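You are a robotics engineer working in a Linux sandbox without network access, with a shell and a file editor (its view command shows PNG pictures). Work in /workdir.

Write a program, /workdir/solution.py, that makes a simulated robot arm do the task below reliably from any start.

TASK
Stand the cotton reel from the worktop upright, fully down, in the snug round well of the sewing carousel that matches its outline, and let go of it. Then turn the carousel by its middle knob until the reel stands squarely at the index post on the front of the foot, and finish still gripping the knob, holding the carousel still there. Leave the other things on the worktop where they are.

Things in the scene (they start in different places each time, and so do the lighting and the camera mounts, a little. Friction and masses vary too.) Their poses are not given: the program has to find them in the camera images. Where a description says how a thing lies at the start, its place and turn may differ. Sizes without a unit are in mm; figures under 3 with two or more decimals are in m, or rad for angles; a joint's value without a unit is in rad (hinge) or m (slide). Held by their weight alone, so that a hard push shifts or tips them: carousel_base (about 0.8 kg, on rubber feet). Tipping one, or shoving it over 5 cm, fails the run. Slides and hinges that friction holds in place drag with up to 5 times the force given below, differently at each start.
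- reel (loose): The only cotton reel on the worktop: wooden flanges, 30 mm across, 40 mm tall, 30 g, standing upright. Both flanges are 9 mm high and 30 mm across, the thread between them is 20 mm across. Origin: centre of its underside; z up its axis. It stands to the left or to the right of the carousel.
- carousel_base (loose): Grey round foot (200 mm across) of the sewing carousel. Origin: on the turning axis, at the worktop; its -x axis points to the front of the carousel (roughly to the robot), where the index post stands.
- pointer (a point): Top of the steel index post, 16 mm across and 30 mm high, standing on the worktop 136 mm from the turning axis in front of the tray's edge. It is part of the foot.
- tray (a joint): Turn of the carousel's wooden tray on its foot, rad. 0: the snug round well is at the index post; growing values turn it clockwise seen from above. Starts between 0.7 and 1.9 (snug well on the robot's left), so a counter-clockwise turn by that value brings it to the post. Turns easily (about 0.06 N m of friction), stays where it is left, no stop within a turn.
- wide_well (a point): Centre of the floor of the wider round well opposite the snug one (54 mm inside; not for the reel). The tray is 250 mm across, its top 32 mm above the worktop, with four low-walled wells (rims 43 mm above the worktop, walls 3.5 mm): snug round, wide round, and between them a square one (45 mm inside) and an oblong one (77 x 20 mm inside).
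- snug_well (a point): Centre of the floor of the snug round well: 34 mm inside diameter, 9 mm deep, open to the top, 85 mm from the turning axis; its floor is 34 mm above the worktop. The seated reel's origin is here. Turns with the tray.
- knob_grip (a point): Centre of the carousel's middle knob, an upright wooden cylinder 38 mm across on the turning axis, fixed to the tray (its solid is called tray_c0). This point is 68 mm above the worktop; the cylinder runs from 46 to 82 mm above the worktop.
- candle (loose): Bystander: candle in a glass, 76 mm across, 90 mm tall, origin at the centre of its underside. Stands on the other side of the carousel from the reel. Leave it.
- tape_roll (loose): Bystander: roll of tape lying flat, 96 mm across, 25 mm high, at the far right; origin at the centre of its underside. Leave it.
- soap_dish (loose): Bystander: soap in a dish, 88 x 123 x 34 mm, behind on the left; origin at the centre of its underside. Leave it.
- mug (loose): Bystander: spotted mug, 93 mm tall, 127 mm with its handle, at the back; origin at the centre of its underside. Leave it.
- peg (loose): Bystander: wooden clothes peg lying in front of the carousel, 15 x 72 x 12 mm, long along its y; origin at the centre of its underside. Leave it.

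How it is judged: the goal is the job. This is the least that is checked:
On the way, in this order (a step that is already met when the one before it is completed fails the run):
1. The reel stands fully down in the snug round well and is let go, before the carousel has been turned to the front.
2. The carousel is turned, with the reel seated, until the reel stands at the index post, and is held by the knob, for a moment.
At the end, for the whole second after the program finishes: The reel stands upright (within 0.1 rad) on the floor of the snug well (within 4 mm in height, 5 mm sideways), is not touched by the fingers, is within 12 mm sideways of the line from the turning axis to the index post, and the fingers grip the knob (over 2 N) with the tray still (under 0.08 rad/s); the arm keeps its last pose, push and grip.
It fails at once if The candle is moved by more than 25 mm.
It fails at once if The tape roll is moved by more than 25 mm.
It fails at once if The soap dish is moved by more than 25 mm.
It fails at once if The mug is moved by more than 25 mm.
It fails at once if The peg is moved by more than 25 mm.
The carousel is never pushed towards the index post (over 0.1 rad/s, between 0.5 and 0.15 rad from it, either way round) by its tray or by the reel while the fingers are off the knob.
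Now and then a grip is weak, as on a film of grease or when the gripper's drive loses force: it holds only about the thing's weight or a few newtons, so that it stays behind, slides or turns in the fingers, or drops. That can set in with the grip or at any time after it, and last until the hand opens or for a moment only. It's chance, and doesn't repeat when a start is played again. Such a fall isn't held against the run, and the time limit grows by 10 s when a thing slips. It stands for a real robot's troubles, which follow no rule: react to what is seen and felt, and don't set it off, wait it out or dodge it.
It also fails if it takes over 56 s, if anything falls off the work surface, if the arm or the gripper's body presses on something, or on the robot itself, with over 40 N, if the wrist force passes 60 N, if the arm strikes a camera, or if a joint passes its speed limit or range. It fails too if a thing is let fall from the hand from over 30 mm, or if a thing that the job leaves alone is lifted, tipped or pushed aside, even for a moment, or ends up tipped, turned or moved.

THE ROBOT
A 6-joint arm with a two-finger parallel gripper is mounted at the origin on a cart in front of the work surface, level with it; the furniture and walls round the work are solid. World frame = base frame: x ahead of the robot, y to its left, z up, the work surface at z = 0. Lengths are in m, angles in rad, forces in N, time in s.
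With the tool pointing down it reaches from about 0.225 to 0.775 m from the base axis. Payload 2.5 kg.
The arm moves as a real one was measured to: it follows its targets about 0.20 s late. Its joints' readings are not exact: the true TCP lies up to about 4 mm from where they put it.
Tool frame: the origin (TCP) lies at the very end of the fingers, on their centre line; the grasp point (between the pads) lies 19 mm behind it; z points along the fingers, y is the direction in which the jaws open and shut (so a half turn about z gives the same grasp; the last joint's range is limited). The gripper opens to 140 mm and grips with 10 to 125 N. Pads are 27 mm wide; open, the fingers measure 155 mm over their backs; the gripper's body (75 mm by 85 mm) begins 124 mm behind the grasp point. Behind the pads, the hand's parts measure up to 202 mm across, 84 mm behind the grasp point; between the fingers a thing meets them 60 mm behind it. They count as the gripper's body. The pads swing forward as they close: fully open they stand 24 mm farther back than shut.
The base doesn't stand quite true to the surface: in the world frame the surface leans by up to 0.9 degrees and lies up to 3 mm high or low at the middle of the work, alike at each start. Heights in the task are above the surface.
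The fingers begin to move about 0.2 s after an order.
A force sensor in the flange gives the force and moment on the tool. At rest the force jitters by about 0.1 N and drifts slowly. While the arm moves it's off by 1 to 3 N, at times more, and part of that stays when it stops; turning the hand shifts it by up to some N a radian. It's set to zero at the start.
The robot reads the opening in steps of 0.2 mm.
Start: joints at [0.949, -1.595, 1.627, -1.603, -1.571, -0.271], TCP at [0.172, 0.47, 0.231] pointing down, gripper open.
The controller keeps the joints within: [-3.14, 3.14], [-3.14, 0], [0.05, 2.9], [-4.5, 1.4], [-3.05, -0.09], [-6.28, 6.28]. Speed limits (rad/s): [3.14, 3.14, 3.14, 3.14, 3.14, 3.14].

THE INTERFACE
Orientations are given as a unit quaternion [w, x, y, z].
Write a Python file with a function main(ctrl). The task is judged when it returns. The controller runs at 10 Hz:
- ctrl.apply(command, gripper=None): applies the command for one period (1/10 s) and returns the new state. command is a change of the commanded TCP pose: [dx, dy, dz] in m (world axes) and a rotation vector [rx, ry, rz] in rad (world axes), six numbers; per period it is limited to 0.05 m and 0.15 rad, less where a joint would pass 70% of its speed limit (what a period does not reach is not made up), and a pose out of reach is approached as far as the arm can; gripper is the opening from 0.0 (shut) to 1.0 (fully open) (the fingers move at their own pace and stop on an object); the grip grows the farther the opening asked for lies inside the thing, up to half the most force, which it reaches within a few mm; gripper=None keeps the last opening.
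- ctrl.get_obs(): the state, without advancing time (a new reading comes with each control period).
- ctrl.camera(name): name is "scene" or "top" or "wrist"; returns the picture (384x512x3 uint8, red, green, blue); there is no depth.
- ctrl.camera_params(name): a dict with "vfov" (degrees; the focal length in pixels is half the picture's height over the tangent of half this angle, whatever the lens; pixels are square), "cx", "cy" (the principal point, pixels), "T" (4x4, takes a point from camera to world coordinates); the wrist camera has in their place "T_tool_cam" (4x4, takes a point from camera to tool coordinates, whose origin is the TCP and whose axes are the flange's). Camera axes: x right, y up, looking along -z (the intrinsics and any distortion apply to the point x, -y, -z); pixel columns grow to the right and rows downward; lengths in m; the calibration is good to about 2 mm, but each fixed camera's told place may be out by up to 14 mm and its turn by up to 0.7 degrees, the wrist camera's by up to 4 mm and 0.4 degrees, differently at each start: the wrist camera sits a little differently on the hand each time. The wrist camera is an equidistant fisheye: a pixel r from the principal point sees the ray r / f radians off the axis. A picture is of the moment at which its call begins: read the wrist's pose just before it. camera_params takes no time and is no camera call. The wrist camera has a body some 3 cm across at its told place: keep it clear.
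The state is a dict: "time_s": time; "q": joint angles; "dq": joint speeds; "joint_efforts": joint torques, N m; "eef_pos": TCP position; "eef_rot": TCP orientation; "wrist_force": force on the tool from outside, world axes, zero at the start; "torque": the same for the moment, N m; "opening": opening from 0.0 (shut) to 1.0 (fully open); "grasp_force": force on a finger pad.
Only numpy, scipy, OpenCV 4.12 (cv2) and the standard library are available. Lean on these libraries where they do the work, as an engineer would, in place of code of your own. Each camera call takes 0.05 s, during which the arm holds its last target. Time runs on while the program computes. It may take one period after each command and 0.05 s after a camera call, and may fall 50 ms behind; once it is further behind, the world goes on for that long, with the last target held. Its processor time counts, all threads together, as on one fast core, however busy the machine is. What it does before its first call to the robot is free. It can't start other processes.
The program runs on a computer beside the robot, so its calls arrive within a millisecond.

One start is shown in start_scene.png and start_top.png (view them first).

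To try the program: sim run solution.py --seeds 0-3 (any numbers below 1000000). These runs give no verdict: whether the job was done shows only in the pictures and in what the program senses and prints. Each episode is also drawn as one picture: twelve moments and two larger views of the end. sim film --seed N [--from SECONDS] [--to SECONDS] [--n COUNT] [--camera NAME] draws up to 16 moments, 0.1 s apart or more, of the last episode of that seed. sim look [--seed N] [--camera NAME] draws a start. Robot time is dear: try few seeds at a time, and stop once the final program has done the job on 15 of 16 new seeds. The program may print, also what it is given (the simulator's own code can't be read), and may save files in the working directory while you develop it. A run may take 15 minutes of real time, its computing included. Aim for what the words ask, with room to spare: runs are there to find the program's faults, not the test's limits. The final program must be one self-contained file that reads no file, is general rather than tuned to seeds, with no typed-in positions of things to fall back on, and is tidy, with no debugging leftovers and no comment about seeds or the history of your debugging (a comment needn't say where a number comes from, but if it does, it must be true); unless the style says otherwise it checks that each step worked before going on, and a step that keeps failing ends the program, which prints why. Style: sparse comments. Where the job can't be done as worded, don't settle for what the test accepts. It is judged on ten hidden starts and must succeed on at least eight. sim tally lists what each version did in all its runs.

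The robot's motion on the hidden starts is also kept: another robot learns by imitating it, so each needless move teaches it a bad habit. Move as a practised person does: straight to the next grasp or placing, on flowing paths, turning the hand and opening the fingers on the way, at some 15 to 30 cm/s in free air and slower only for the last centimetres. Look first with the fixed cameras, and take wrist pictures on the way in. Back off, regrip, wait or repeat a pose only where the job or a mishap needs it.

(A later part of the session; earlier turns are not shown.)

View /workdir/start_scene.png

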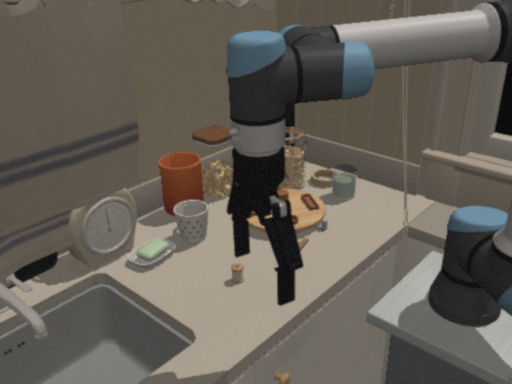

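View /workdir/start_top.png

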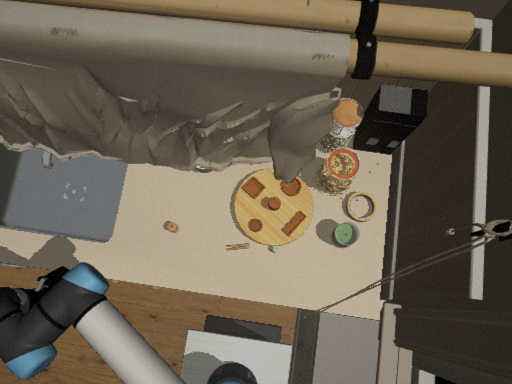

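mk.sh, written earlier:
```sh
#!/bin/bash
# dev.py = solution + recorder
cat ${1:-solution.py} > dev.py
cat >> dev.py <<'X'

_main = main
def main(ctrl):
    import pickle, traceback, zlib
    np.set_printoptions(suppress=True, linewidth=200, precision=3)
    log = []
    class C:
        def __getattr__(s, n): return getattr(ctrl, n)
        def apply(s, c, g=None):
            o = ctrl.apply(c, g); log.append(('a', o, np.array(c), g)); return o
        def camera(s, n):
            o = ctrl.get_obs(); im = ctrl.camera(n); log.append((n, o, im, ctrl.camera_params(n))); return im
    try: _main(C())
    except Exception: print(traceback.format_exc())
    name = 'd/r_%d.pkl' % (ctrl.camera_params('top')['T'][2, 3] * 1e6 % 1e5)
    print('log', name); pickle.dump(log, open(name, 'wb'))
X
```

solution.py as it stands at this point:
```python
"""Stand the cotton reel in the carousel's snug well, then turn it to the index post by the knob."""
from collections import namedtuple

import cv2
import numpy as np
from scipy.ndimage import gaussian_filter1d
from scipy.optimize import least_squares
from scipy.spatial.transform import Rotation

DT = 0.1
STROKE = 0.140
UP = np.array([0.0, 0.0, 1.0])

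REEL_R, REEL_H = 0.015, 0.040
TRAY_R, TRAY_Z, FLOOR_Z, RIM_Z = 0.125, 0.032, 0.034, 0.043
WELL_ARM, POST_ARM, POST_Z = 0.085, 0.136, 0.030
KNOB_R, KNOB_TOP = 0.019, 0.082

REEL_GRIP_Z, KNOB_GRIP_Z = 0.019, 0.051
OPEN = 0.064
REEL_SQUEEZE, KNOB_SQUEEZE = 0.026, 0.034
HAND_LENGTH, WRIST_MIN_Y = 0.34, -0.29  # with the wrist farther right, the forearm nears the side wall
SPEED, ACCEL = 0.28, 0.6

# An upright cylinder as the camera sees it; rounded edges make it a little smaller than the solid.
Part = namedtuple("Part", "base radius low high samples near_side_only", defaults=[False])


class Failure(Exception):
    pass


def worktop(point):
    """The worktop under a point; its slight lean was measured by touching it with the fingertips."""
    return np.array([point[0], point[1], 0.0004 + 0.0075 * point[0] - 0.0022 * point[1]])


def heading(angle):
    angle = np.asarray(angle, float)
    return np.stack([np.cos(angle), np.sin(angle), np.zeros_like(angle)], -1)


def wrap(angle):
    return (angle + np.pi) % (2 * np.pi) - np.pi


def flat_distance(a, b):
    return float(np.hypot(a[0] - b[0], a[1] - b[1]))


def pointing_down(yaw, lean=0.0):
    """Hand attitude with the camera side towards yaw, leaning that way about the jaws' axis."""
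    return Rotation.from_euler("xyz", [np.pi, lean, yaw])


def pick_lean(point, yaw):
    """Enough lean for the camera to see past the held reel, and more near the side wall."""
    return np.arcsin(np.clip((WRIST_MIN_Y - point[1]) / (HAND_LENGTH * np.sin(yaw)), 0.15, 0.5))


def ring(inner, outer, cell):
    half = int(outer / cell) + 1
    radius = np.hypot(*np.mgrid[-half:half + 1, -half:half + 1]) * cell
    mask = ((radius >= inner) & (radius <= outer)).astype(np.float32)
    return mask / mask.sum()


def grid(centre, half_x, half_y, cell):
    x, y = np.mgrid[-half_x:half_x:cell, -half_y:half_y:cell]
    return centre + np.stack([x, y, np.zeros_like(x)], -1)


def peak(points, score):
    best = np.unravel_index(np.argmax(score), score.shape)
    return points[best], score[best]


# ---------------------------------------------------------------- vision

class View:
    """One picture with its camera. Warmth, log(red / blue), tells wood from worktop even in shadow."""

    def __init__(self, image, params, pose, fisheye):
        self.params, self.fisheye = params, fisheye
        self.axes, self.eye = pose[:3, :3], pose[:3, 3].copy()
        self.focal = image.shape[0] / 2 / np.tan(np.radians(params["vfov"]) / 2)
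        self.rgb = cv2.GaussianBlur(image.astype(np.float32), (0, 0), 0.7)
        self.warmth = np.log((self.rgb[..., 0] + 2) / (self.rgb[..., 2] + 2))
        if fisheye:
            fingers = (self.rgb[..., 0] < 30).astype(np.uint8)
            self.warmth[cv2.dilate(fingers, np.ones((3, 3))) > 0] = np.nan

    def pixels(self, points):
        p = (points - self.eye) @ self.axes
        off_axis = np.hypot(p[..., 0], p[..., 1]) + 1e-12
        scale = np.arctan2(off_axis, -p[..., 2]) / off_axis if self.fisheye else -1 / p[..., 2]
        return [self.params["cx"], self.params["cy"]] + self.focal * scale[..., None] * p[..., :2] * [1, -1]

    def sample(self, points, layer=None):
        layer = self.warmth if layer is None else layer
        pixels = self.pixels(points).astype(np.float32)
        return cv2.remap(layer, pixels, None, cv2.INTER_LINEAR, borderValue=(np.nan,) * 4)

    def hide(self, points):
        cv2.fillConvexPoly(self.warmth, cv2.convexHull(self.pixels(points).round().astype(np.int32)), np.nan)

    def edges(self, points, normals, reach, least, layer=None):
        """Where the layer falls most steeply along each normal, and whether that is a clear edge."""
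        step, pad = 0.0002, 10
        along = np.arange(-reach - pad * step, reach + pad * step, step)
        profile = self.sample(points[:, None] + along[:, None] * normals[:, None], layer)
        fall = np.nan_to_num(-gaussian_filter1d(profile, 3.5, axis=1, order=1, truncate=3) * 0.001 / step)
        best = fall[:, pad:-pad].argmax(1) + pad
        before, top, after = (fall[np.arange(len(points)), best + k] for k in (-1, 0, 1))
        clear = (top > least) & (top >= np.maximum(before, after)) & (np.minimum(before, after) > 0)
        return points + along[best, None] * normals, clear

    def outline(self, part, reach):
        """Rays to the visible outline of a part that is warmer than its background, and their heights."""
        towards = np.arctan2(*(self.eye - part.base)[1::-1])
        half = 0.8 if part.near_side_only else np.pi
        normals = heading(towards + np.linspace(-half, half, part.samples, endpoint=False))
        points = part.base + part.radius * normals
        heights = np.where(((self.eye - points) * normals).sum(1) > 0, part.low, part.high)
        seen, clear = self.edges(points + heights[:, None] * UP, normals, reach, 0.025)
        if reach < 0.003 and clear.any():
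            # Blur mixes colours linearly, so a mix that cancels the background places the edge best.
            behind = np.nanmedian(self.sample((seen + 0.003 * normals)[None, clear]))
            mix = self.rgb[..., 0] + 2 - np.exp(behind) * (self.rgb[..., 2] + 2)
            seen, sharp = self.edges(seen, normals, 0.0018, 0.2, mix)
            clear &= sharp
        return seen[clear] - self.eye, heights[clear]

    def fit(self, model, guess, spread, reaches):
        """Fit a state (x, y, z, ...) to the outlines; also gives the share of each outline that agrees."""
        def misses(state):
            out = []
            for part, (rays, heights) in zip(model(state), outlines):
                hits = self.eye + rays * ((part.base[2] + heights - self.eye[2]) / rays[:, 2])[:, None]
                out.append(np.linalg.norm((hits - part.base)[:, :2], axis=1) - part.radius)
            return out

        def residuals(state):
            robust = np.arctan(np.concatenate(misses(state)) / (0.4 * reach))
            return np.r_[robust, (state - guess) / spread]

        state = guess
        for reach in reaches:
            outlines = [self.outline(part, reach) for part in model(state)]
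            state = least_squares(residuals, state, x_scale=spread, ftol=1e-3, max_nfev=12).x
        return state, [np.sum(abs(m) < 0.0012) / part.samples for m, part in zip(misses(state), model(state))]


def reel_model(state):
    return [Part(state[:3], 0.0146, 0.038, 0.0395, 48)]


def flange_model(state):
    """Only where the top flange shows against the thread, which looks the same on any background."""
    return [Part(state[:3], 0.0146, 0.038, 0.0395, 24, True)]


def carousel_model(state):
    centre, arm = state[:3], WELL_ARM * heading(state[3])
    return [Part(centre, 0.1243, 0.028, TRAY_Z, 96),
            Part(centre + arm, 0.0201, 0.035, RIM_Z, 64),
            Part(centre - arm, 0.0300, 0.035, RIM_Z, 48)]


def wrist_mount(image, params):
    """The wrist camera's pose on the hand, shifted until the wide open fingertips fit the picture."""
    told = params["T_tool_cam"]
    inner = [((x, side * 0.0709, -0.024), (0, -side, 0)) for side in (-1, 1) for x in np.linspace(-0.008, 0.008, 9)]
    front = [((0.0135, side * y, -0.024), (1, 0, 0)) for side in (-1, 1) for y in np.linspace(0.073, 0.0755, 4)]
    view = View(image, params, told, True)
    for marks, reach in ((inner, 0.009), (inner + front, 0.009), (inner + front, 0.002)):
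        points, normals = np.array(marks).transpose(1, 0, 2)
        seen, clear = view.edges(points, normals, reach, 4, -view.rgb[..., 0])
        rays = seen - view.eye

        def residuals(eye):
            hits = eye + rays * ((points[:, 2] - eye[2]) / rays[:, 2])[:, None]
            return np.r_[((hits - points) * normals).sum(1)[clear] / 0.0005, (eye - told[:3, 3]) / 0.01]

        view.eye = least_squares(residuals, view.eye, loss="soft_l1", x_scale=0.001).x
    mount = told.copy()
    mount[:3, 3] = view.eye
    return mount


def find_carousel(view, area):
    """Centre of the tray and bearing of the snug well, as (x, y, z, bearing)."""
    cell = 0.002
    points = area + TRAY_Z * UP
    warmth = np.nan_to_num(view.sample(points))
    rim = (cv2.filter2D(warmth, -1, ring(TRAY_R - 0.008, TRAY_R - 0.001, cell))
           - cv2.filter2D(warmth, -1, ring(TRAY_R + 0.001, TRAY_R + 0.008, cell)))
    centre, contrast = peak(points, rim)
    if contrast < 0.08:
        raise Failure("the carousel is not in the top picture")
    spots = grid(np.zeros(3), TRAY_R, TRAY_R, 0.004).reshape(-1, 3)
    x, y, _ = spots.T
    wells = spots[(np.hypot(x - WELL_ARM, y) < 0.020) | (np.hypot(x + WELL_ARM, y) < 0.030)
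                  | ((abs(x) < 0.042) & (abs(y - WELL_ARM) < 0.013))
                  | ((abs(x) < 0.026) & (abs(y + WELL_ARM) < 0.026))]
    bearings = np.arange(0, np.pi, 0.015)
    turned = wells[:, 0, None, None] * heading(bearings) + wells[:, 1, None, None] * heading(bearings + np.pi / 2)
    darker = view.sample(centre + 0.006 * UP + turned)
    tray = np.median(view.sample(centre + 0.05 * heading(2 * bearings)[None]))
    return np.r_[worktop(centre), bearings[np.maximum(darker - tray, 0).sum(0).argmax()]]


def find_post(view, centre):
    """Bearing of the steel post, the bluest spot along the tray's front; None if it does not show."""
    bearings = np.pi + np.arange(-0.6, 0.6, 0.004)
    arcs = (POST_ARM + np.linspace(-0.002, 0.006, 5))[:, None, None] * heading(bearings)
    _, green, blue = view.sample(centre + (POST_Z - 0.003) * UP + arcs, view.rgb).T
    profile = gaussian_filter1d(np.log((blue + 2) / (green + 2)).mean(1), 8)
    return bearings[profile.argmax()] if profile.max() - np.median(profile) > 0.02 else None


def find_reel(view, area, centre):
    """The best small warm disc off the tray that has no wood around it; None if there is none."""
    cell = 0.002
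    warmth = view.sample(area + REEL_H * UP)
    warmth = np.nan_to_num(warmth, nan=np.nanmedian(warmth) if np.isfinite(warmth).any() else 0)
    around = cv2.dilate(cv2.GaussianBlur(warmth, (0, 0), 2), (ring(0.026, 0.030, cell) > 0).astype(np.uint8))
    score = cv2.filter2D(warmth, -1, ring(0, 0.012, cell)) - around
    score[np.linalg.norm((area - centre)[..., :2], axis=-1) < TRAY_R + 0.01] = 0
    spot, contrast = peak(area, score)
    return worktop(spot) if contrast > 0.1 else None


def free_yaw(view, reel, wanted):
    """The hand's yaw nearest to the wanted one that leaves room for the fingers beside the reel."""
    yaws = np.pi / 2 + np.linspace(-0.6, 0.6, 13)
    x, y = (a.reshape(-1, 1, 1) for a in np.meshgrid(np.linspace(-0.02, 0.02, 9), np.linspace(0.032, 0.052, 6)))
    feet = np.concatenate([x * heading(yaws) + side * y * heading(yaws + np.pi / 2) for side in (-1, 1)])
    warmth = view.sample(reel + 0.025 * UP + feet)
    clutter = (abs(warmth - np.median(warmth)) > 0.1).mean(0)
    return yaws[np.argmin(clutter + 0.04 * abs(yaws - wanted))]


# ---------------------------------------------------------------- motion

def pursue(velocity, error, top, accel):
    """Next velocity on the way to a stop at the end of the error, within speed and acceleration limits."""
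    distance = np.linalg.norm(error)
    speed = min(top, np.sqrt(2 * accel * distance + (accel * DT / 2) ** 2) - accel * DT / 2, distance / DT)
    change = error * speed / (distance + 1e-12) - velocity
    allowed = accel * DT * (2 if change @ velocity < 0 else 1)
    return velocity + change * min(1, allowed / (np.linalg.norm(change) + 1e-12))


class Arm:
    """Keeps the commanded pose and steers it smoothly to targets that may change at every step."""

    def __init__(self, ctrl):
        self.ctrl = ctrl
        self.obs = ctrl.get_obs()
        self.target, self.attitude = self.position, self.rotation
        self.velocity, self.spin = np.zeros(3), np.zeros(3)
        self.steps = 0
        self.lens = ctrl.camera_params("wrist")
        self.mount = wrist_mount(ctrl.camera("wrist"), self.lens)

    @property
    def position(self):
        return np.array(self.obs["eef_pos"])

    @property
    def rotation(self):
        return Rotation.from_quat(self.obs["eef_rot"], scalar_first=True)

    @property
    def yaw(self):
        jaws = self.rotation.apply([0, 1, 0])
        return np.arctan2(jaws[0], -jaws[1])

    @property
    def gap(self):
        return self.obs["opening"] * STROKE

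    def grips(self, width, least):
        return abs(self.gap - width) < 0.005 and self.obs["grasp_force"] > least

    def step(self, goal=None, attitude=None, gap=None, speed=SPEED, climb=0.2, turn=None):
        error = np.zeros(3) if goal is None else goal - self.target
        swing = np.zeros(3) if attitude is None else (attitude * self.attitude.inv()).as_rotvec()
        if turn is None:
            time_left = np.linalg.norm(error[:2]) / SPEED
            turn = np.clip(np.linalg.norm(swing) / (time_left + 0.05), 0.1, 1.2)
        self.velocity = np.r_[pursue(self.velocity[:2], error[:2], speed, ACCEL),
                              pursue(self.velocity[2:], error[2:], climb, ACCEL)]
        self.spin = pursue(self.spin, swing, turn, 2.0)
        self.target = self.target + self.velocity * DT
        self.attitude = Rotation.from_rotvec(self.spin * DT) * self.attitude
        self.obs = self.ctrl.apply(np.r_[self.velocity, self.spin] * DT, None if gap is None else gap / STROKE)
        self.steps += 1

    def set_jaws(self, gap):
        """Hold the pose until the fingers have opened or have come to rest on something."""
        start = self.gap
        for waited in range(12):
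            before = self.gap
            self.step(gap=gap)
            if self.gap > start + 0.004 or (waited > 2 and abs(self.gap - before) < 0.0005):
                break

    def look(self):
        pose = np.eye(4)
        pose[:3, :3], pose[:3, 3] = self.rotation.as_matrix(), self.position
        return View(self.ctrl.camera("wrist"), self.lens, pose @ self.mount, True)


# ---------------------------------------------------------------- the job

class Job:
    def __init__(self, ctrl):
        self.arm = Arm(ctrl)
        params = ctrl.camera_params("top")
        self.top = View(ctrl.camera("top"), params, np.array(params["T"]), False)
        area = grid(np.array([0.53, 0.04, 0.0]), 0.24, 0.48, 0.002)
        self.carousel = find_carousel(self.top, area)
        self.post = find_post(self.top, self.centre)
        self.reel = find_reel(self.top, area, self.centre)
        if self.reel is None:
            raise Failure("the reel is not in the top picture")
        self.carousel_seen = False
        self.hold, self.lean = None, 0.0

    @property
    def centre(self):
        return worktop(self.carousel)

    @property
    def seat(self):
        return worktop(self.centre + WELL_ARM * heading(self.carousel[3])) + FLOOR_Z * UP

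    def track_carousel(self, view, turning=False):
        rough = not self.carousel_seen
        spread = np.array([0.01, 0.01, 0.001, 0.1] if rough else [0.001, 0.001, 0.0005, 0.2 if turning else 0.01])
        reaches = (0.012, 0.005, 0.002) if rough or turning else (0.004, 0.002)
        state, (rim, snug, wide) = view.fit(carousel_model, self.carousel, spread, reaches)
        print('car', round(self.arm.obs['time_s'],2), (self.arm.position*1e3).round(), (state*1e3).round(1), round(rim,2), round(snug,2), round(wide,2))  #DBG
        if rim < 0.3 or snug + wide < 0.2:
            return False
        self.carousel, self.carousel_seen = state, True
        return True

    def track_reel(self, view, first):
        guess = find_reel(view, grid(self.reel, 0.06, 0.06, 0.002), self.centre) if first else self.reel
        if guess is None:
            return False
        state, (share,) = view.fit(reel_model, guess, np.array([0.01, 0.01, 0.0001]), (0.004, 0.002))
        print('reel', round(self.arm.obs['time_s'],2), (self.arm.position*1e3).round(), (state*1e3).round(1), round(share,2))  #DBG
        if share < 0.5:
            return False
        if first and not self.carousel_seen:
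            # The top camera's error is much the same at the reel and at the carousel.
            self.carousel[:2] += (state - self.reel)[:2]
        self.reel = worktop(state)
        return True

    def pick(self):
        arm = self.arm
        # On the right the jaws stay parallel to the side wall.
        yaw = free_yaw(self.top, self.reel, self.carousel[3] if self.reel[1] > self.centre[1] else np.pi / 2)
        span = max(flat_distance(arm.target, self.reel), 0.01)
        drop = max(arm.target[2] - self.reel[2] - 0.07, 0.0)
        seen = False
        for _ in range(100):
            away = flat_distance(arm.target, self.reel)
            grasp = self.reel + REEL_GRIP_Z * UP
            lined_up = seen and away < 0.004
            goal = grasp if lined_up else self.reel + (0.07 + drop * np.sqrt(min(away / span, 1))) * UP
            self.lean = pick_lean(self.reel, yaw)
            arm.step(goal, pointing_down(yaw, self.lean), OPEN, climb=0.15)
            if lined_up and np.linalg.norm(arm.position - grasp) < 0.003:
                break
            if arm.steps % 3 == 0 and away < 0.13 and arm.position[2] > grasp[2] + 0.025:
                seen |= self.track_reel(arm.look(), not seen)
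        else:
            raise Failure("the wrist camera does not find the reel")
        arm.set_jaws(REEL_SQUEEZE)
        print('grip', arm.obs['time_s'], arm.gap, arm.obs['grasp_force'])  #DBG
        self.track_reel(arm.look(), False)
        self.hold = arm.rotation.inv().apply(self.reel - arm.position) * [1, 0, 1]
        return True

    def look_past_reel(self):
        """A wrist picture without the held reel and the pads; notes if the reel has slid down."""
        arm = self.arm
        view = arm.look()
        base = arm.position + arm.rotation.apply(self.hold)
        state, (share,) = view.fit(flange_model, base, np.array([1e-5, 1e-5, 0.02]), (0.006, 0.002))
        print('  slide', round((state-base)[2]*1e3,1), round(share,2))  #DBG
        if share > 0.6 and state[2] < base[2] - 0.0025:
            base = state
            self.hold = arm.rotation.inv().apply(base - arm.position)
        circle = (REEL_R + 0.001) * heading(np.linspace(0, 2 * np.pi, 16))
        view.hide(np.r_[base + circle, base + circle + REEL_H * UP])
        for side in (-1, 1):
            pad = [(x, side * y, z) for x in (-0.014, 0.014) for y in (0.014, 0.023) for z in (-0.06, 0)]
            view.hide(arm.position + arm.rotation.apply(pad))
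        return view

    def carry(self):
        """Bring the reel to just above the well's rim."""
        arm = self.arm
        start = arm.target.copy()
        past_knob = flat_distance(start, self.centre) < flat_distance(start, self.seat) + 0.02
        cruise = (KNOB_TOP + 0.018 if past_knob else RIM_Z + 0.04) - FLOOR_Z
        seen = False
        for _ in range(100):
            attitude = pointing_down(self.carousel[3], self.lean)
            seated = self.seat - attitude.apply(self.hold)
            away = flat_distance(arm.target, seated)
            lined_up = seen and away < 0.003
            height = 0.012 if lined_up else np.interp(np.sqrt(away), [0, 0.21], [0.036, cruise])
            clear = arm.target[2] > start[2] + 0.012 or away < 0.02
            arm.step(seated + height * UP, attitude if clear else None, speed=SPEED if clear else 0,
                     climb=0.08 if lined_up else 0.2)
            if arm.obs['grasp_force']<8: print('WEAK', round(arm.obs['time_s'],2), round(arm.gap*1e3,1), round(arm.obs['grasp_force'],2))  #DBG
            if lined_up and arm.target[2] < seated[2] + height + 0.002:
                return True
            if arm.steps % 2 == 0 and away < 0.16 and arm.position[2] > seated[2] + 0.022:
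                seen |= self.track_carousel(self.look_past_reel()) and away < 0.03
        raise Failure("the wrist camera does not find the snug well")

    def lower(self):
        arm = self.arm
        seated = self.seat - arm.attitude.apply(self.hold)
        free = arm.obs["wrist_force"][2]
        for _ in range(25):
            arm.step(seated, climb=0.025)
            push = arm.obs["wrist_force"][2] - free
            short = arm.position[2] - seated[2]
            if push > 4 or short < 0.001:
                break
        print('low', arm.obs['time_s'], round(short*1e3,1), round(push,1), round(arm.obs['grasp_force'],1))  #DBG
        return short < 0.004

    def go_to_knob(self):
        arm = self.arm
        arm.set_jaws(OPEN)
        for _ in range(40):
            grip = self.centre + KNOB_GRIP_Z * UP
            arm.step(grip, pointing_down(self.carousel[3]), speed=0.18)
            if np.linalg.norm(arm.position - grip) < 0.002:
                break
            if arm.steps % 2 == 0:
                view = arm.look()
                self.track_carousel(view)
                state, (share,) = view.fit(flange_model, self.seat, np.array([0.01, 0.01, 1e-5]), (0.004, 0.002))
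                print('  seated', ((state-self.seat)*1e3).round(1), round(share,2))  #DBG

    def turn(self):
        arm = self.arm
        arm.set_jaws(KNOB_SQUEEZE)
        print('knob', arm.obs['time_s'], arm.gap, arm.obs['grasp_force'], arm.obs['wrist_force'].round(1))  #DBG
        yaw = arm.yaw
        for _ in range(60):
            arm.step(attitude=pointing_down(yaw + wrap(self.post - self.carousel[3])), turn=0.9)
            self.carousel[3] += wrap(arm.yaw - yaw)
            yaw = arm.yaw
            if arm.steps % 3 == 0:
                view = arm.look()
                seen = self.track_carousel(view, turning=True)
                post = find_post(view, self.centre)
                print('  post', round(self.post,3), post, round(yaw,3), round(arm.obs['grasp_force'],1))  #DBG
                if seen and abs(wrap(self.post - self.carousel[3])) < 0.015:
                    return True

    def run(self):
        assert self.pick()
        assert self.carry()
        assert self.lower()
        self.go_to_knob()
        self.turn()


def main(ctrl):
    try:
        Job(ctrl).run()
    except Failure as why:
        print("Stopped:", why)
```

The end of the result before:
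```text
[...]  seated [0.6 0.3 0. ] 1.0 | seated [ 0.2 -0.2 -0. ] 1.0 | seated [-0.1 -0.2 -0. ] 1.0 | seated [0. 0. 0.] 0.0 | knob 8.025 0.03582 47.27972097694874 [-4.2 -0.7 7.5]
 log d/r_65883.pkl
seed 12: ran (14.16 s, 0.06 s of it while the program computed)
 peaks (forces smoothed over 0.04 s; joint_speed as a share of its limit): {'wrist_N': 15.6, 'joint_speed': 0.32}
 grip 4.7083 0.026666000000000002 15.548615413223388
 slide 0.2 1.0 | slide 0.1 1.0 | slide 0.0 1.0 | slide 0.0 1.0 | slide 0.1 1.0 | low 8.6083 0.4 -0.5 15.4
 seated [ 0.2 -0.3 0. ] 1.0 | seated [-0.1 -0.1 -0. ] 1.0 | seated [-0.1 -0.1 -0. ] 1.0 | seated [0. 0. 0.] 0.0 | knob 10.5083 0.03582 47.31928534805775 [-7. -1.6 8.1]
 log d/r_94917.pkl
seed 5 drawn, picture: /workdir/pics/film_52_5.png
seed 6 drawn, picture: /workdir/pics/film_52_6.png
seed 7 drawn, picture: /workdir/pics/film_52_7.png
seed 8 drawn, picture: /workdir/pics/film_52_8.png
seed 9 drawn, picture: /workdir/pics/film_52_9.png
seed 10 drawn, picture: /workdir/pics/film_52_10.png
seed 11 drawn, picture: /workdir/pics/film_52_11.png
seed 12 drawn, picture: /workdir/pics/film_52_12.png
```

```bash
cd /workdir; grep -E 'post' o1.txt | awk 'NR%2==0' | head -30; python3 - <<'E'
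s=open('solution.py').read()
def rep(a,b):
    global s
    assert s.count(a)==1,(a,s.count(a)); s=s.replace(a,b)
a=s.index('def find_carousel'); b=s.index('def find_reel')
s=s[:a]+'''def find_tray(view, area):
    cell = 0.002
    points = area + TRAY_Z * UP
    warmth = np.nan_to_num(view.sample(points))
    rim = (cv2.filter2D(warmth, -1, ring(TRAY_R - 0.008, TRAY_R - 0.001, cell))
           - cv2.filter2D(warmth, -1, ring(TRAY_R + 0.001, TRAY_R + 0.008, cell)))
    centre, contrast = peak(points, rim)
    return worktop(centre) if contrast > 0.08 else None


def find_bearing(view, centre, near, reach):
    """Bearing of the snug well, from the pattern of the four dark wells."""
    spots = grid(np.zeros(3), TRAY_R, TRAY_R, 0.004).reshape(-1, 3)
    x, y, _ = spots.T
    wells = spots[(np.hypot(x - WELL_ARM, y) < 0.020) | (np.hypot(x + WELL_ARM, y) < 0.030)
                  | ((abs(x) < 0.042) & (abs(y - WELL_ARM) < 0.013))
                  | ((abs(x) < 0.026) & (abs(y + WELL_ARM) < 0.026))]
    bearings = near + np.arange(-reach, reach, 0.015)
    turned = wells[:, 0, None, None] * heading(bearings) + wells[:, 1, None, None] * heading(bearings + np.pi / 2)
    warmth = view.sample(centre + (RIM_Z - 0.005) * UP + turned)
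    tray = np.nanmedian(view.sample(centre + TRAY_Z * UP + 0.05 * heading([np.linspace(0, 2 * np.pi, 90)])))
    return bearings[np.nansum(np.clip(warmth - tray, 0, 0.3), 0).argmax()]


def find_post(view, centre, near):
    """Bearing of the steel post, the bluest spot just outside the tray; None if it does not show."""
    bearings = near + np.arange(-0.6, 0.6, 0.004)
    arcs = (POST_ARM + np.linspace(-0.002, 0.006, 5))[:, None, None] * heading(bearings)
    _, green, blue = view.sample(centre + (POST_Z - 0.003) * UP + arcs, view.rgb).T
    profile = gaussian_filter1d(np.log((blue + 2) / (green + 2)).mean(1), 8)
    best = bearings[profile.argmax()]
    return best if profile.max() - np.median(profile) > 0.02 and abs(best - near) < 0.55 else None


'''+s[b:]
rep('''def free_yaw''','''def reel_sketch(view, middle, axis, cell, half):
    """Masks of the wood and the thread of a reel, as seen on the level plane through its middle."""
    axis = axis if axis @ (view.eye - middle) > 0 else -axis
    angles = np.linspace(0, 2 * np.pi, 24)
    circle = np.c_[np.cos(angles), np.sin(angles)] @ null_space([axis]).T
    sketch = np.zeros((2 * half + 1, 2 * half + 1), np.uint8)
    for label, radius, ends in ((1, 0.0146, (-0.02, -0.017)), (2, 0.013, (-0.017, 0.017)), (1, 0.0146, (0.017, 0.02))):
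        solid = np.concatenate([middle + end * axis + radius * circle for end in ends])
        corners = (view.on_level(solid - view.eye, middle[2]) - middle)[:, 1::-1] / cell + half
        cv2.fillConvexPoly(sketch, cv2.convexHull((corners * 16).astype(np.int32)), label, shift=4)
    return (sketch == 1).astype(np.float32), (sketch == 2).astype(np.float32)


def find_fallen_reel(view, near, centre, wood_warmth):
    """Middle and axis of the reel, standing or lying, on the worktop or the tray; None if not in sight."""
    cell, half = 0.001, 36
    plain = np.nanmedian(view.sample(grid(worktop(centre - [0.2, 0, 0]), 0.05, 0.3, 0.005)))

    def woodiness(points):
        from_axis = np.linalg.norm((view.on_level(points - view.eye, centre[2] + TRAY_Z) - centre)[..., :2], axis=-1)
        seen = np.clip((view.sample(points) - plain) / (wood_warmth - plain) * 1.6 - 0.3, 0, 1)
        unsure = np.isnan(seen) | (abs(from_axis - TRAY_R) < 0.004)
        expected = (from_axis < TRAY_R).astype(np.float32)
        return np.where(unsure, expected, seen).astype(np.float32), expected, ~unsure

    area = grid(worktop(near) + 0.03 * UP, 0.3, 0.3, 0.004)
    seen, expected, _ = woodiness(area)
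    odd = cv2.GaussianBlur(abs(seen - expected), (0, 0), 3) * (abs(area - WORK_MIDDLE) < WORK_HALF)[..., :2].all(-1)
    spots = area[(odd == cv2.dilate(odd, np.ones((7, 7)))) & (odd > 0.05)]
    best, best_score = None, 0.45
    for spot in sorted(spots, key=lambda spot: flat_distance(spot, near))[:12]:
        support = worktop(spot)[2] + (TRAY_Z if flat_distance(spot, centre) < TRAY_R else 0)
        for axis in [UP, *heading(np.arange(0, np.pi, np.pi / 18))]:
            middle = view.on_level(spot - view.eye, support + (REEL_H / 2 if axis[2] else REEL_R))
            patch = grid(middle, 0.06, 0.06, cell)
            seen, expected, known = woodiness(patch)
            surprise = (seen - expected) ** 2
            masks = reel_sketch(view, middle, axis, cell, half)
            explained = sum(cv2.filter2D((surprise - (seen - level) ** 2) * known, -1, mask)
                            for level, mask in zip((1, 0), masks))
            total = cv2.boxFilter(surprise, -1, masks[0].shape, normalize=False)
            inside = np.s_[half:-half, half:-half]
            place, score = peak(patch[inside], (explained / (total + 50))[inside])
            if score > best_score:
                best, best_score = (place, axis), score
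    print('fallen', best, best_score, len(spots))  #DBG
    return best


def free_yaw''')
rep("from scipy.ndimage","from scipy.linalg import null_space\nfrom scipy.ndimage")
rep('''    def hide(self''','''    def on_level(self, rays, height):
        return self.eye + rays * ((height - self.eye[2]) / rays[..., 2])[..., None]

    def hide(self''')
rep("hits = self.eye + rays * ((part.base[2] + heights - self.eye[2]) / rays[:, 2])[:, None]","hits = self.on_level(rays, part.base[2] + heights)")
rep("REEL_GRIP_Z, KNOB","WORK_MIDDLE, WORK_HALF = np.array([0.53, 0.04, 0.0]), np.array([0.24, 0.46, 0.0])\n\nREEL_GRIP_Z, KNOB")
rep('''    def grips(self, width, least):
        return abs(self.gap - width) < 0.005 and self.obs["grasp_force"] > least
''','''    @property
    def empty(self):
        return self.slack_steps > 1

    def grips(self, width):
        return abs(self.gap - width) < 0.006 and self.obs["grasp_force"] > 6
''')
rep("        self.steps = 0\n","        self.steps = self.slack_steps = 0\n")
rep("        self.steps += 1\n","        self.steps += 1\n        self.slack_steps = self.slack_steps + 1 if self.obs[\"grasp_force\"] < 0.05 else 0\n")
rep('''    def set_jaws''','''    def move(self, goal, attitude, gap=None, over=None):
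        """Go to a pose, by way of the height 'over' if one is given; stop early if a carried thing is lost."""
        for _ in range(100):
            away = flat_distance(self.target, goal)
            swing = (attitude * self.attitude.inv()).magnitude()
            crossing = over is not None and (away > 0.03 or swing > 0.15)
            rising = crossing and self.target[2] < over - 0.03
            self.step(np.r_[goal[:2], over] if crossing else goal, None if rising else attitude, gap,
                      speed=0 if rising else SPEED, turn=1.2)
            if np.linalg.norm(self.position - goal) < 0.004 and swing < 0.01:
                return
        raise Failure("the arm does not reach its target")

    def feel_down(self, goal, speed):
        """Go slowly down to the goal or until something is met; gives the height that is left."""
        free = self.obs["wrist_force"][2]
        for _ in range(60):
            self.step(goal, climb=speed)
            short = self.position[2] - goal[2]
            if self.obs["wrist_force"][2] - free > 4:
                self.velocity[:] = 0
                back = self.position[2] - self.target[2]
                self.obs = self.ctrl.apply([0, 0, back, 0, 0, 0])
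                self.target[2] += back
                break
            if short < 0.001:
                break
        return short

    def set_jaws''')
a=s.index('class Job'); b=s.index('def main')
job=s[a:b]
def jrep(x,y):
    global job
    assert job.count(x)==1,(x,job.count(x)); job=job.replace(x,y)
i=job.index("        area = grid("); j=job.index("    @property")
job=job[:i]+'''        area = grid(WORK_MIDDLE, *WORK_HALF[:2], 0.002)
        centre = find_tray(self.top, area)
        self.reel = None if centre is None else find_reel(self.top, area, centre)
        if self.reel is None:
            raise Failure("the carousel or the reel is not in the top picture")
        self.carousel = np.r_[centre, find_bearing(self.top, centre, np.pi / 2, np.pi / 2)]
        self.post = find_post(self.top, centre, np.pi)
        self.carousel_seen = False
        self.top_error = np.zeros(3)
        self.home = self.wood_warmth = self.hold = self.lean = None

'''+job[j:]
jrep('''        spread = np.array([0.01, 0.01, 0.001, 0.1] if rough else [0.001, 0.001, 0.0005, 0.2 if turning else 0.01])
        reaches = (0.012, 0.005, 0.002) if rough or turning else (0.004, 0.002)
        state, (rim, snug, wide) = view.fit(carousel_model, self.carousel, spread, reaches)
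''','''        guess = self.carousel.copy()
        if turning:
            guess[3] = find_bearing(view, self.centre, guess[3], 0.5)
        spread = np.array([0.01, 0.01, 0.001, 0.1] if rough else [0.001, 0.001, 0.0005, 0.1 if turning else 0.01])
        reaches = (0.012, 0.005, 0.002) if rough else (0.005, 0.002)
        state, (rim, snug, wide) = view.fit(carousel_model, guess, spread, reaches)
''')
jrep('''        if first and not self.carousel_seen:
            # The top camera's error is much the same at the reel and at the carousel.
            self.carousel[:2] += (state - self.reel)[:2]
        self.reel = worktop(state)
        return True
''','''        if self.home is None:
            # The top camera's error is much the same at the reel and at the carousel.
            self.top_error = (state - self.reel) * [1, 1, 0]
            self.carousel[:3] += self.top_error
            self.home = worktop(state)
            self.wood_warmth = np.nanmedian(view.sample(state + REEL_H * UP + 0.009 * heading([np.arange(20)])))
        self.reel = worktop(state)
        return True

    def yaw_at(self, spot, wanted):
        """On the right the jaws stay parallel to the side wall."""
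        return free_yaw(self.top, spot - self.top_error, wanted if spot[1] > self.centre[1] else np.pi / 2)
''')
jrep('''        # On the right the jaws stay parallel to the side wall.
        yaw = free_yaw(self.top, self.reel, self.carousel[3] if self.reel[1] > self.centre[1] else np.pi / 2)
''','''        yaw = self.yaw_at(self.reel, self.carousel[3])
''')
jrep('''            if lined_up and np.linalg.norm(arm.position - grasp)''','''            if lined_up and np.linalg.norm(arm.position - grasp)''')
jrep('''* [1, 0, 1]
        return True
''','''* [1, 0, 1]
        return arm.grips(2 * REEL_R)
''')
jrep("view.fit(flange_model, base, np.array([1e-5, 1e-5, 0.02]), (0.006, 0.002))","view.fit(flange_model, base - 0.007 * UP, np.array([1e-5, 1e-5, 0.02]), (0.007, 0.002))")
jrep("base[2] - 0.0025","base[2] - 0.003")
jrep('''            if lined_up and arm.target[2] <''','''            if arm.empty:
                return False
            if lined_up and arm.target[2] <''')
jrep('''        seen = False
        for _ in range(100):
            attitude''','''        seen = False
        for _ in range(80):
            attitude''')
i=job.index("    def lower")
job=job[:i]+'''    def insert(self):
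        arm = self.arm
        short = arm.feel_down(self.seat - arm.attitude.apply(self.hold), 0.025)
        print('low', arm.obs['time_s'], round(short*1e3,1), round(arm.obs['grasp_force'],1))  #DBG
        return short < 0.005 and not arm.empty

    def let_go(self):
        """Open, and see on the first part of the way to the knob that the reel stands in the well."""
        arm = self.arm
        arm.set_jaws(OPEN)
        for _ in range(3):
            for _ in range(2):
                self.step_to_knob()
            state, (share,) = arm.look().fit(flange_model, self.seat, np.array([0.01, 0.01, 1e-5]), (0.004, 0.002))
            print('  seated', ((state-self.seat)*1e3).round(1), round(share,2))  #DBG
            if share > 0.6 and flat_distance(state, self.seat) < 0.003:
                return True
        return False

    def stand_at_home(self, lean, grip_height):
        """Stand the held reel where it was found at the start."""
        arm = self.arm
        down = self.home + grip_height * UP
        arm.move(down + 0.012 * UP, pointing_down(self.yaw_at(self.home, 2.2), lean), over=0.14)
        if not arm.empty:
            arm.feel_down(down - 0.012 * UP, 0.015)
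        arm.set_jaws(OPEN)

    def search(self):
        """Look for the lost reel, first from where the hand is, then from higher up, until it is at rest."""
        arm = self.arm
        near = worktop(arm.position)
        lookouts = [near + 0.09 * UP + (0.04 * UP if flat_distance(near, self.centre) < 0.2 else 0),
                    worktop(near + [0, -0.05, 0]) + 0.22 * UP]
        lookouts += [worktop(self.centre + [-0.12, y, 0]) + 0.22 * UP for y in (0.15, -0.2)]
        for index, spot in enumerate(lookouts):
            spot[1] = max(spot[1], -0.35)
            yaw = np.clip(arm.yaw % (2 * np.pi), 1.0, 2.4) if index == 0 and spot[1] > -0.2 else np.pi / 2
            arm.move(spot, pointing_down(yaw, pick_lean(spot, yaw)), 0.1 if index else OPEN, over=spot[2])
            last = None
            for _ in range(12):
                view = arm.look()
                if flat_distance(spot, self.centre) < 0.2:
                    self.track_carousel(view, turning=True)
                found = find_fallen_reel(view, spot, self.centre, self.wood_warmth)
                if found is None:
                    break
                if found[1][2] or (last is not None and flat_distance(found[0], last) < 0.002):
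                    return found
                last = found[0]
                for _ in range(3):
                    arm.step()
        raise Failure("the reel is lost and not in sight")

    def rescue(self, middle, axis):
        """Take up a reel that lies, or stands on the tray, and stand it on the worktop."""
        arm = self.arm
        if axis[2]:
            lean = pick_lean(self.home, np.pi / 2)
            attitude, grasp, grip_height = pointing_down(np.pi / 2, lean), middle + 0.003 * UP, REEL_H / 2 + 0.003
        else:
            # Gripped by one flange with the hand leaning back, the reel stands once the hand leans forward.
            lean = np.pi / 4
            end = min((axis, -axis), key=lambda end: flat_distance(middle + 0.24 * end, [0.42, 0.1]))
            attitude = pointing_down(np.arctan2(-end[1], -end[0]), -lean)
            grasp, grip_height = middle + 0.005 * end - 0.002 * UP, REEL_H / 2 + 0.005
        arm.move(grasp + 0.03 * UP, attitude, 0.05, over=max(arm.target[2], 0.13))
        arm.move(grasp + 0.012 * UP, attitude)
        arm.feel_down(grasp, 0.01)
        arm.set_jaws(REEL_SQUEEZE - 0.001)
        print('rescue grip', arm.obs['time_s'], arm.gap, arm.obs['grasp_force'])  #DBG
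        if arm.obs["grasp_force"] > 6:
            self.stand_at_home(lean, grip_height)
        else:
            arm.set_jaws(OPEN)

    def recover(self):
        """After a mishap, get the reel standing on the worktop again; True if it has landed in the well."""
        arm = self.arm
        if not arm.empty:
            self.stand_at_home(self.lean, REEL_GRIP_Z)
        for _ in range(3):
            middle, axis = self.search()
            on_tray = flat_distance(middle, self.centre) < TRAY_R
            if axis[2] and flat_distance(middle, self.seat) < 0.0035:
                return True
            if axis[2] and not on_tray:
                self.reel = worktop(middle)
                return False
            self.rescue(middle, axis)
        raise Failure("the fallen reel cannot be stood up again")

    def seat_reel(self):
        for _ in range(4):
            if not self.pick():
                print("The grip on the reel is weak; taking it again.")
                self.arm.set_jaws(OPEN)
                continue
            if self.carry() and self.insert() and self.let_go():
                return
            print("The reel has not reached the floor of the well; fetching it again.")
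            if self.recover():
                return
        raise Failure("the reel could not be seated")

    def step_to_knob(self):
        """One step towards the grip on the knob, with the camera side to the reel; True when there."""
        arm = self.arm
        grip, attitude = self.centre + KNOB_GRIP_Z * UP, pointing_down(self.carousel[3])
        from_above = arm.target[2] > self.centre[2] + KNOB_TOP and flat_distance(arm.target, grip) > 0.005
        arm.step(grip + 0.055 * UP if from_above else grip, attitude, OPEN, speed=0.18, climb=0.12,
                 turn=1.0 if flat_distance(arm.target, grip) < 0.005 else None)
        return np.linalg.norm(arm.position - grip) < 0.002 and (attitude * arm.rotation.inv()).magnitude() < 0.03

    def grip_knob(self):
        arm = self.arm
        for _ in range(60):
            if self.step_to_knob():
                arm.set_jaws(KNOB_SQUEEZE)
                print('knob', arm.obs['time_s'], arm.gap, arm.obs['grasp_force'], arm.obs['wrist_force'].round(1))  #DBG
                return arm.grips(2 * KNOB_R)
            if arm.steps % 3 == 0:
                self.track_carousel(arm.look())
        raise Failure("the hand does not reach the knob")

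    def turn(self):
        """Turn the gripped knob until the well is at the post; False if the knob slips in the fingers."""
        arm = self.arm
        lead = wrap(arm.yaw - self.carousel[3])
        goal = (np.pi if self.post is None else self.post) + lead
        for _ in range(70):
            arm.step(attitude=pointing_down(goal), turn=0.9)
            at_rest = abs(wrap(goal - arm.yaw)) < 0.003
            if arm.steps % 3 and not at_rest:
                continue
            view = arm.look()
            self.carousel[3] += wrap(arm.yaw - lead - self.carousel[3])
            if not self.track_carousel(view, turning=True):
                continue
            lead = wrap(arm.yaw - self.carousel[3])
            if abs(lead) > 0.25:
                return False
            if self.post is None or abs(wrap(self.post - arm.yaw)) < 0.4:
                post = find_post(view, self.centre, arm.yaw % (2 * np.pi))
                print('  post', self.post, post, round(arm.yaw,3), round(lead,3), round(arm.obs['grasp_force'],1))  #DBG
                if post is not None and abs(post - np.pi) < 0.6:
                    self.post = post
            if self.post is None:
                continue
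            if abs(wrap(self.post + lead - goal)) > 0.02:
                goal = self.post + lead
            elif at_rest:
                return arm.grips(2 * KNOB_R)
        raise Failure("the well and the index post are not seen to line up")

    def index_carousel(self):
        for _ in range(4):
            if self.grip_knob() and self.turn():
                return
            print("The grip on the knob is weak; taking it again.")
            self.arm.set_jaws(OPEN)
        raise Failure("the knob keeps slipping")


'''
s=s[:a]+job+'''def main(ctrl):
    try:
        job = Job(ctrl)
        job.seat_reel()
        job.index_carousel()
        print(f"Done: the well is {1000 * WELL_ARM * abs(wrap(job.post - job.carousel[3])):.1f} mm from the post's line.")
    except Failure as why:
        print("Stopped:", why)
'''
open('solution.py','w').write(s)
E
python3 - <<'E'
import pickle
L=pickle.load(open('/workdir/d/r_94917.pkl','rb')); print([(round(e[1]['opening']*140,1),round(e[1]['grasp_force'],3)) for e in L if e[0]=='a'][30:100:2])
E
./mk.sh; sim run dev.py --seeds 25-26 | grep -vE '^ *(car|reel|slide)'
```

```text
      post 2.994 2.9935926535897934 2.309 47.1
      post 2.994 2.9935926535897934 2.799 47.0
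      post 2.994 2.9935926535897934 2.995 46.9
      post 3.054 3.737592653589794 1.399 47.4
      post 3.054 3.0615926535897935 1.933 47.3
      post 3.054 3.0615926535897935 2.473 47.1
      post 3.054 3.0655926535897935 2.974 46.9
      post 2.958 2.9495926535897934 1.9 47.2
      post 2.958 2.9495926535897934 2.209 47.2
      post 2.958 2.9575926535897934 2.744 47.0
      post 2.958 2.9575926535897934 2.962 47.0
      post 3.334 3.3415926535897937 1.749 47.3
      post 3.334 3.3415926535897937 2.271 47.2
      post 3.334 3.3415926535897937 2.811 47.0
      post 3.334 3.3415926535897937 -2.999 46.9
      post 3.318 3.3335926535897937 1.783 47.3
      post 3.318 3.3375926535897937 2.092 47.4
      post 3.318 3.3415926535897937 2.63 47.1
      post 3.318 3.3415926535897937 -3.123 46.9
      post 3.318 3.3415926535897937 -2.962 46.8
      post 2.91 2.9055926535897934 1.732 47.3
      post 2.91 2.9015926535897933 2.254 47.2
      post 2.91 2.9055926535897934 2.777 46.9
      post 2.818 2.8135926535897933 1.941 47.2
      post 2.818 2.8255926535897933 2.25 47.1
      post 2.818 2.8255926535897933 2.743 46.9
      post 2.922 2.9135926535897934 1.811 47.2
      post 2.922 2.9135926535897934 2.198 47.3
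      post 2.922 2.9175926535897934 2.732 47.2
      post 2.922 2.9175926535897934 2.927 47.1
[(64.1, 0.0), (64.1, 0.0), (64.1, 0.0), (64.1, 0.0), (64.1, 0.0), (64.1, 0.0), (26.7, 15.335), (26.7, 15.407), (26.7, 15.41), (26.7, 15.411), (26.7, 15.412), (26.7, 15.414), (26.7, 15.413), (26.7, 15.413), (26.7, 15.413), (26.7, 15.413), (26.7, 15.411), (26.7, 15.411), (26.7, 15.413), (26.7, 15.412), (26.7, 15.412), (26.7, 15.412), (26.7, 15.412), (26.7, 15.412), (26.7, 15.412), (26.7, 15.533), (49.0, 0.0), (64.1, 0.0), (64.1, 0.0), (64.1, 0.0), (64.1, 0.0), (64.1, 0.0), (41.6, 0.0), (35.8, 47.319), (35.8, 47.228)]
seed 25: ran (11.47 s, 0.07 s of it while the program computed)
  peaks (forces smoothed over 0.04 s; joint_speed as a share of its limit): {'wrist_N': 11.31, 'joint_speed': 0.44}
  printed:
    grip 3.0167 0.026666000000000002 19.90544669357405
    low 6.5167 0.8 19.8
      seated [-0.3 -0.2 -0. ] 1.0
    knob 8.3667 0.03582 47.169019393622875 [-5.5 -1.3  7.7]
      post 3.0575926535897935 3.053228120770674 2.661 0.005 47.0
      post 3.053228120770674 3.054632407309514 2.915 0.006 46.9
      post 3.054632407309514 3.054756631907509 3.043 0.006 46.9
      post 3.054756631907509 3.0557646321220635 3.056 0.006 46.9
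    Done: the well is 0.5 mm from the post's line.
    log d/r_81691.pkl
seed 26: ran (14.32 s, 0.07 s of it while the program computed)
  peaks (forces smoothed over 0.04 s; joint_speed as a share of its limit): {'wrist_N': 8.86, 'joint_speed': 0.27}
  printed:
    grip 4.9667 0.026467 12.714194188301917
    low 8.1167 0.9 12.7
      seated [-0.4 -0.5 -0. ] 1.0
    knob 9.9667 0.03582 47.39845007658005 [-5.4  1.1  6. ]
      post 3.2815926535897937 3.3016797444572594 3.086 0.005 47.0
      post 3.3016797444572594 3.300311683792723 -3.019 0.005 47.1
      post 3.300311683792723 3.297063575034305 -2.978 0.004 47.1
    Done: the well is 0.3 mm from the post's line.
    log d/r_83347.pkl
seed 25 drawn, picture: /workdir/pics/film_54_25.png
seed 26 drawn, picture: /workdir/pics/film_54_26.png
2 run
```

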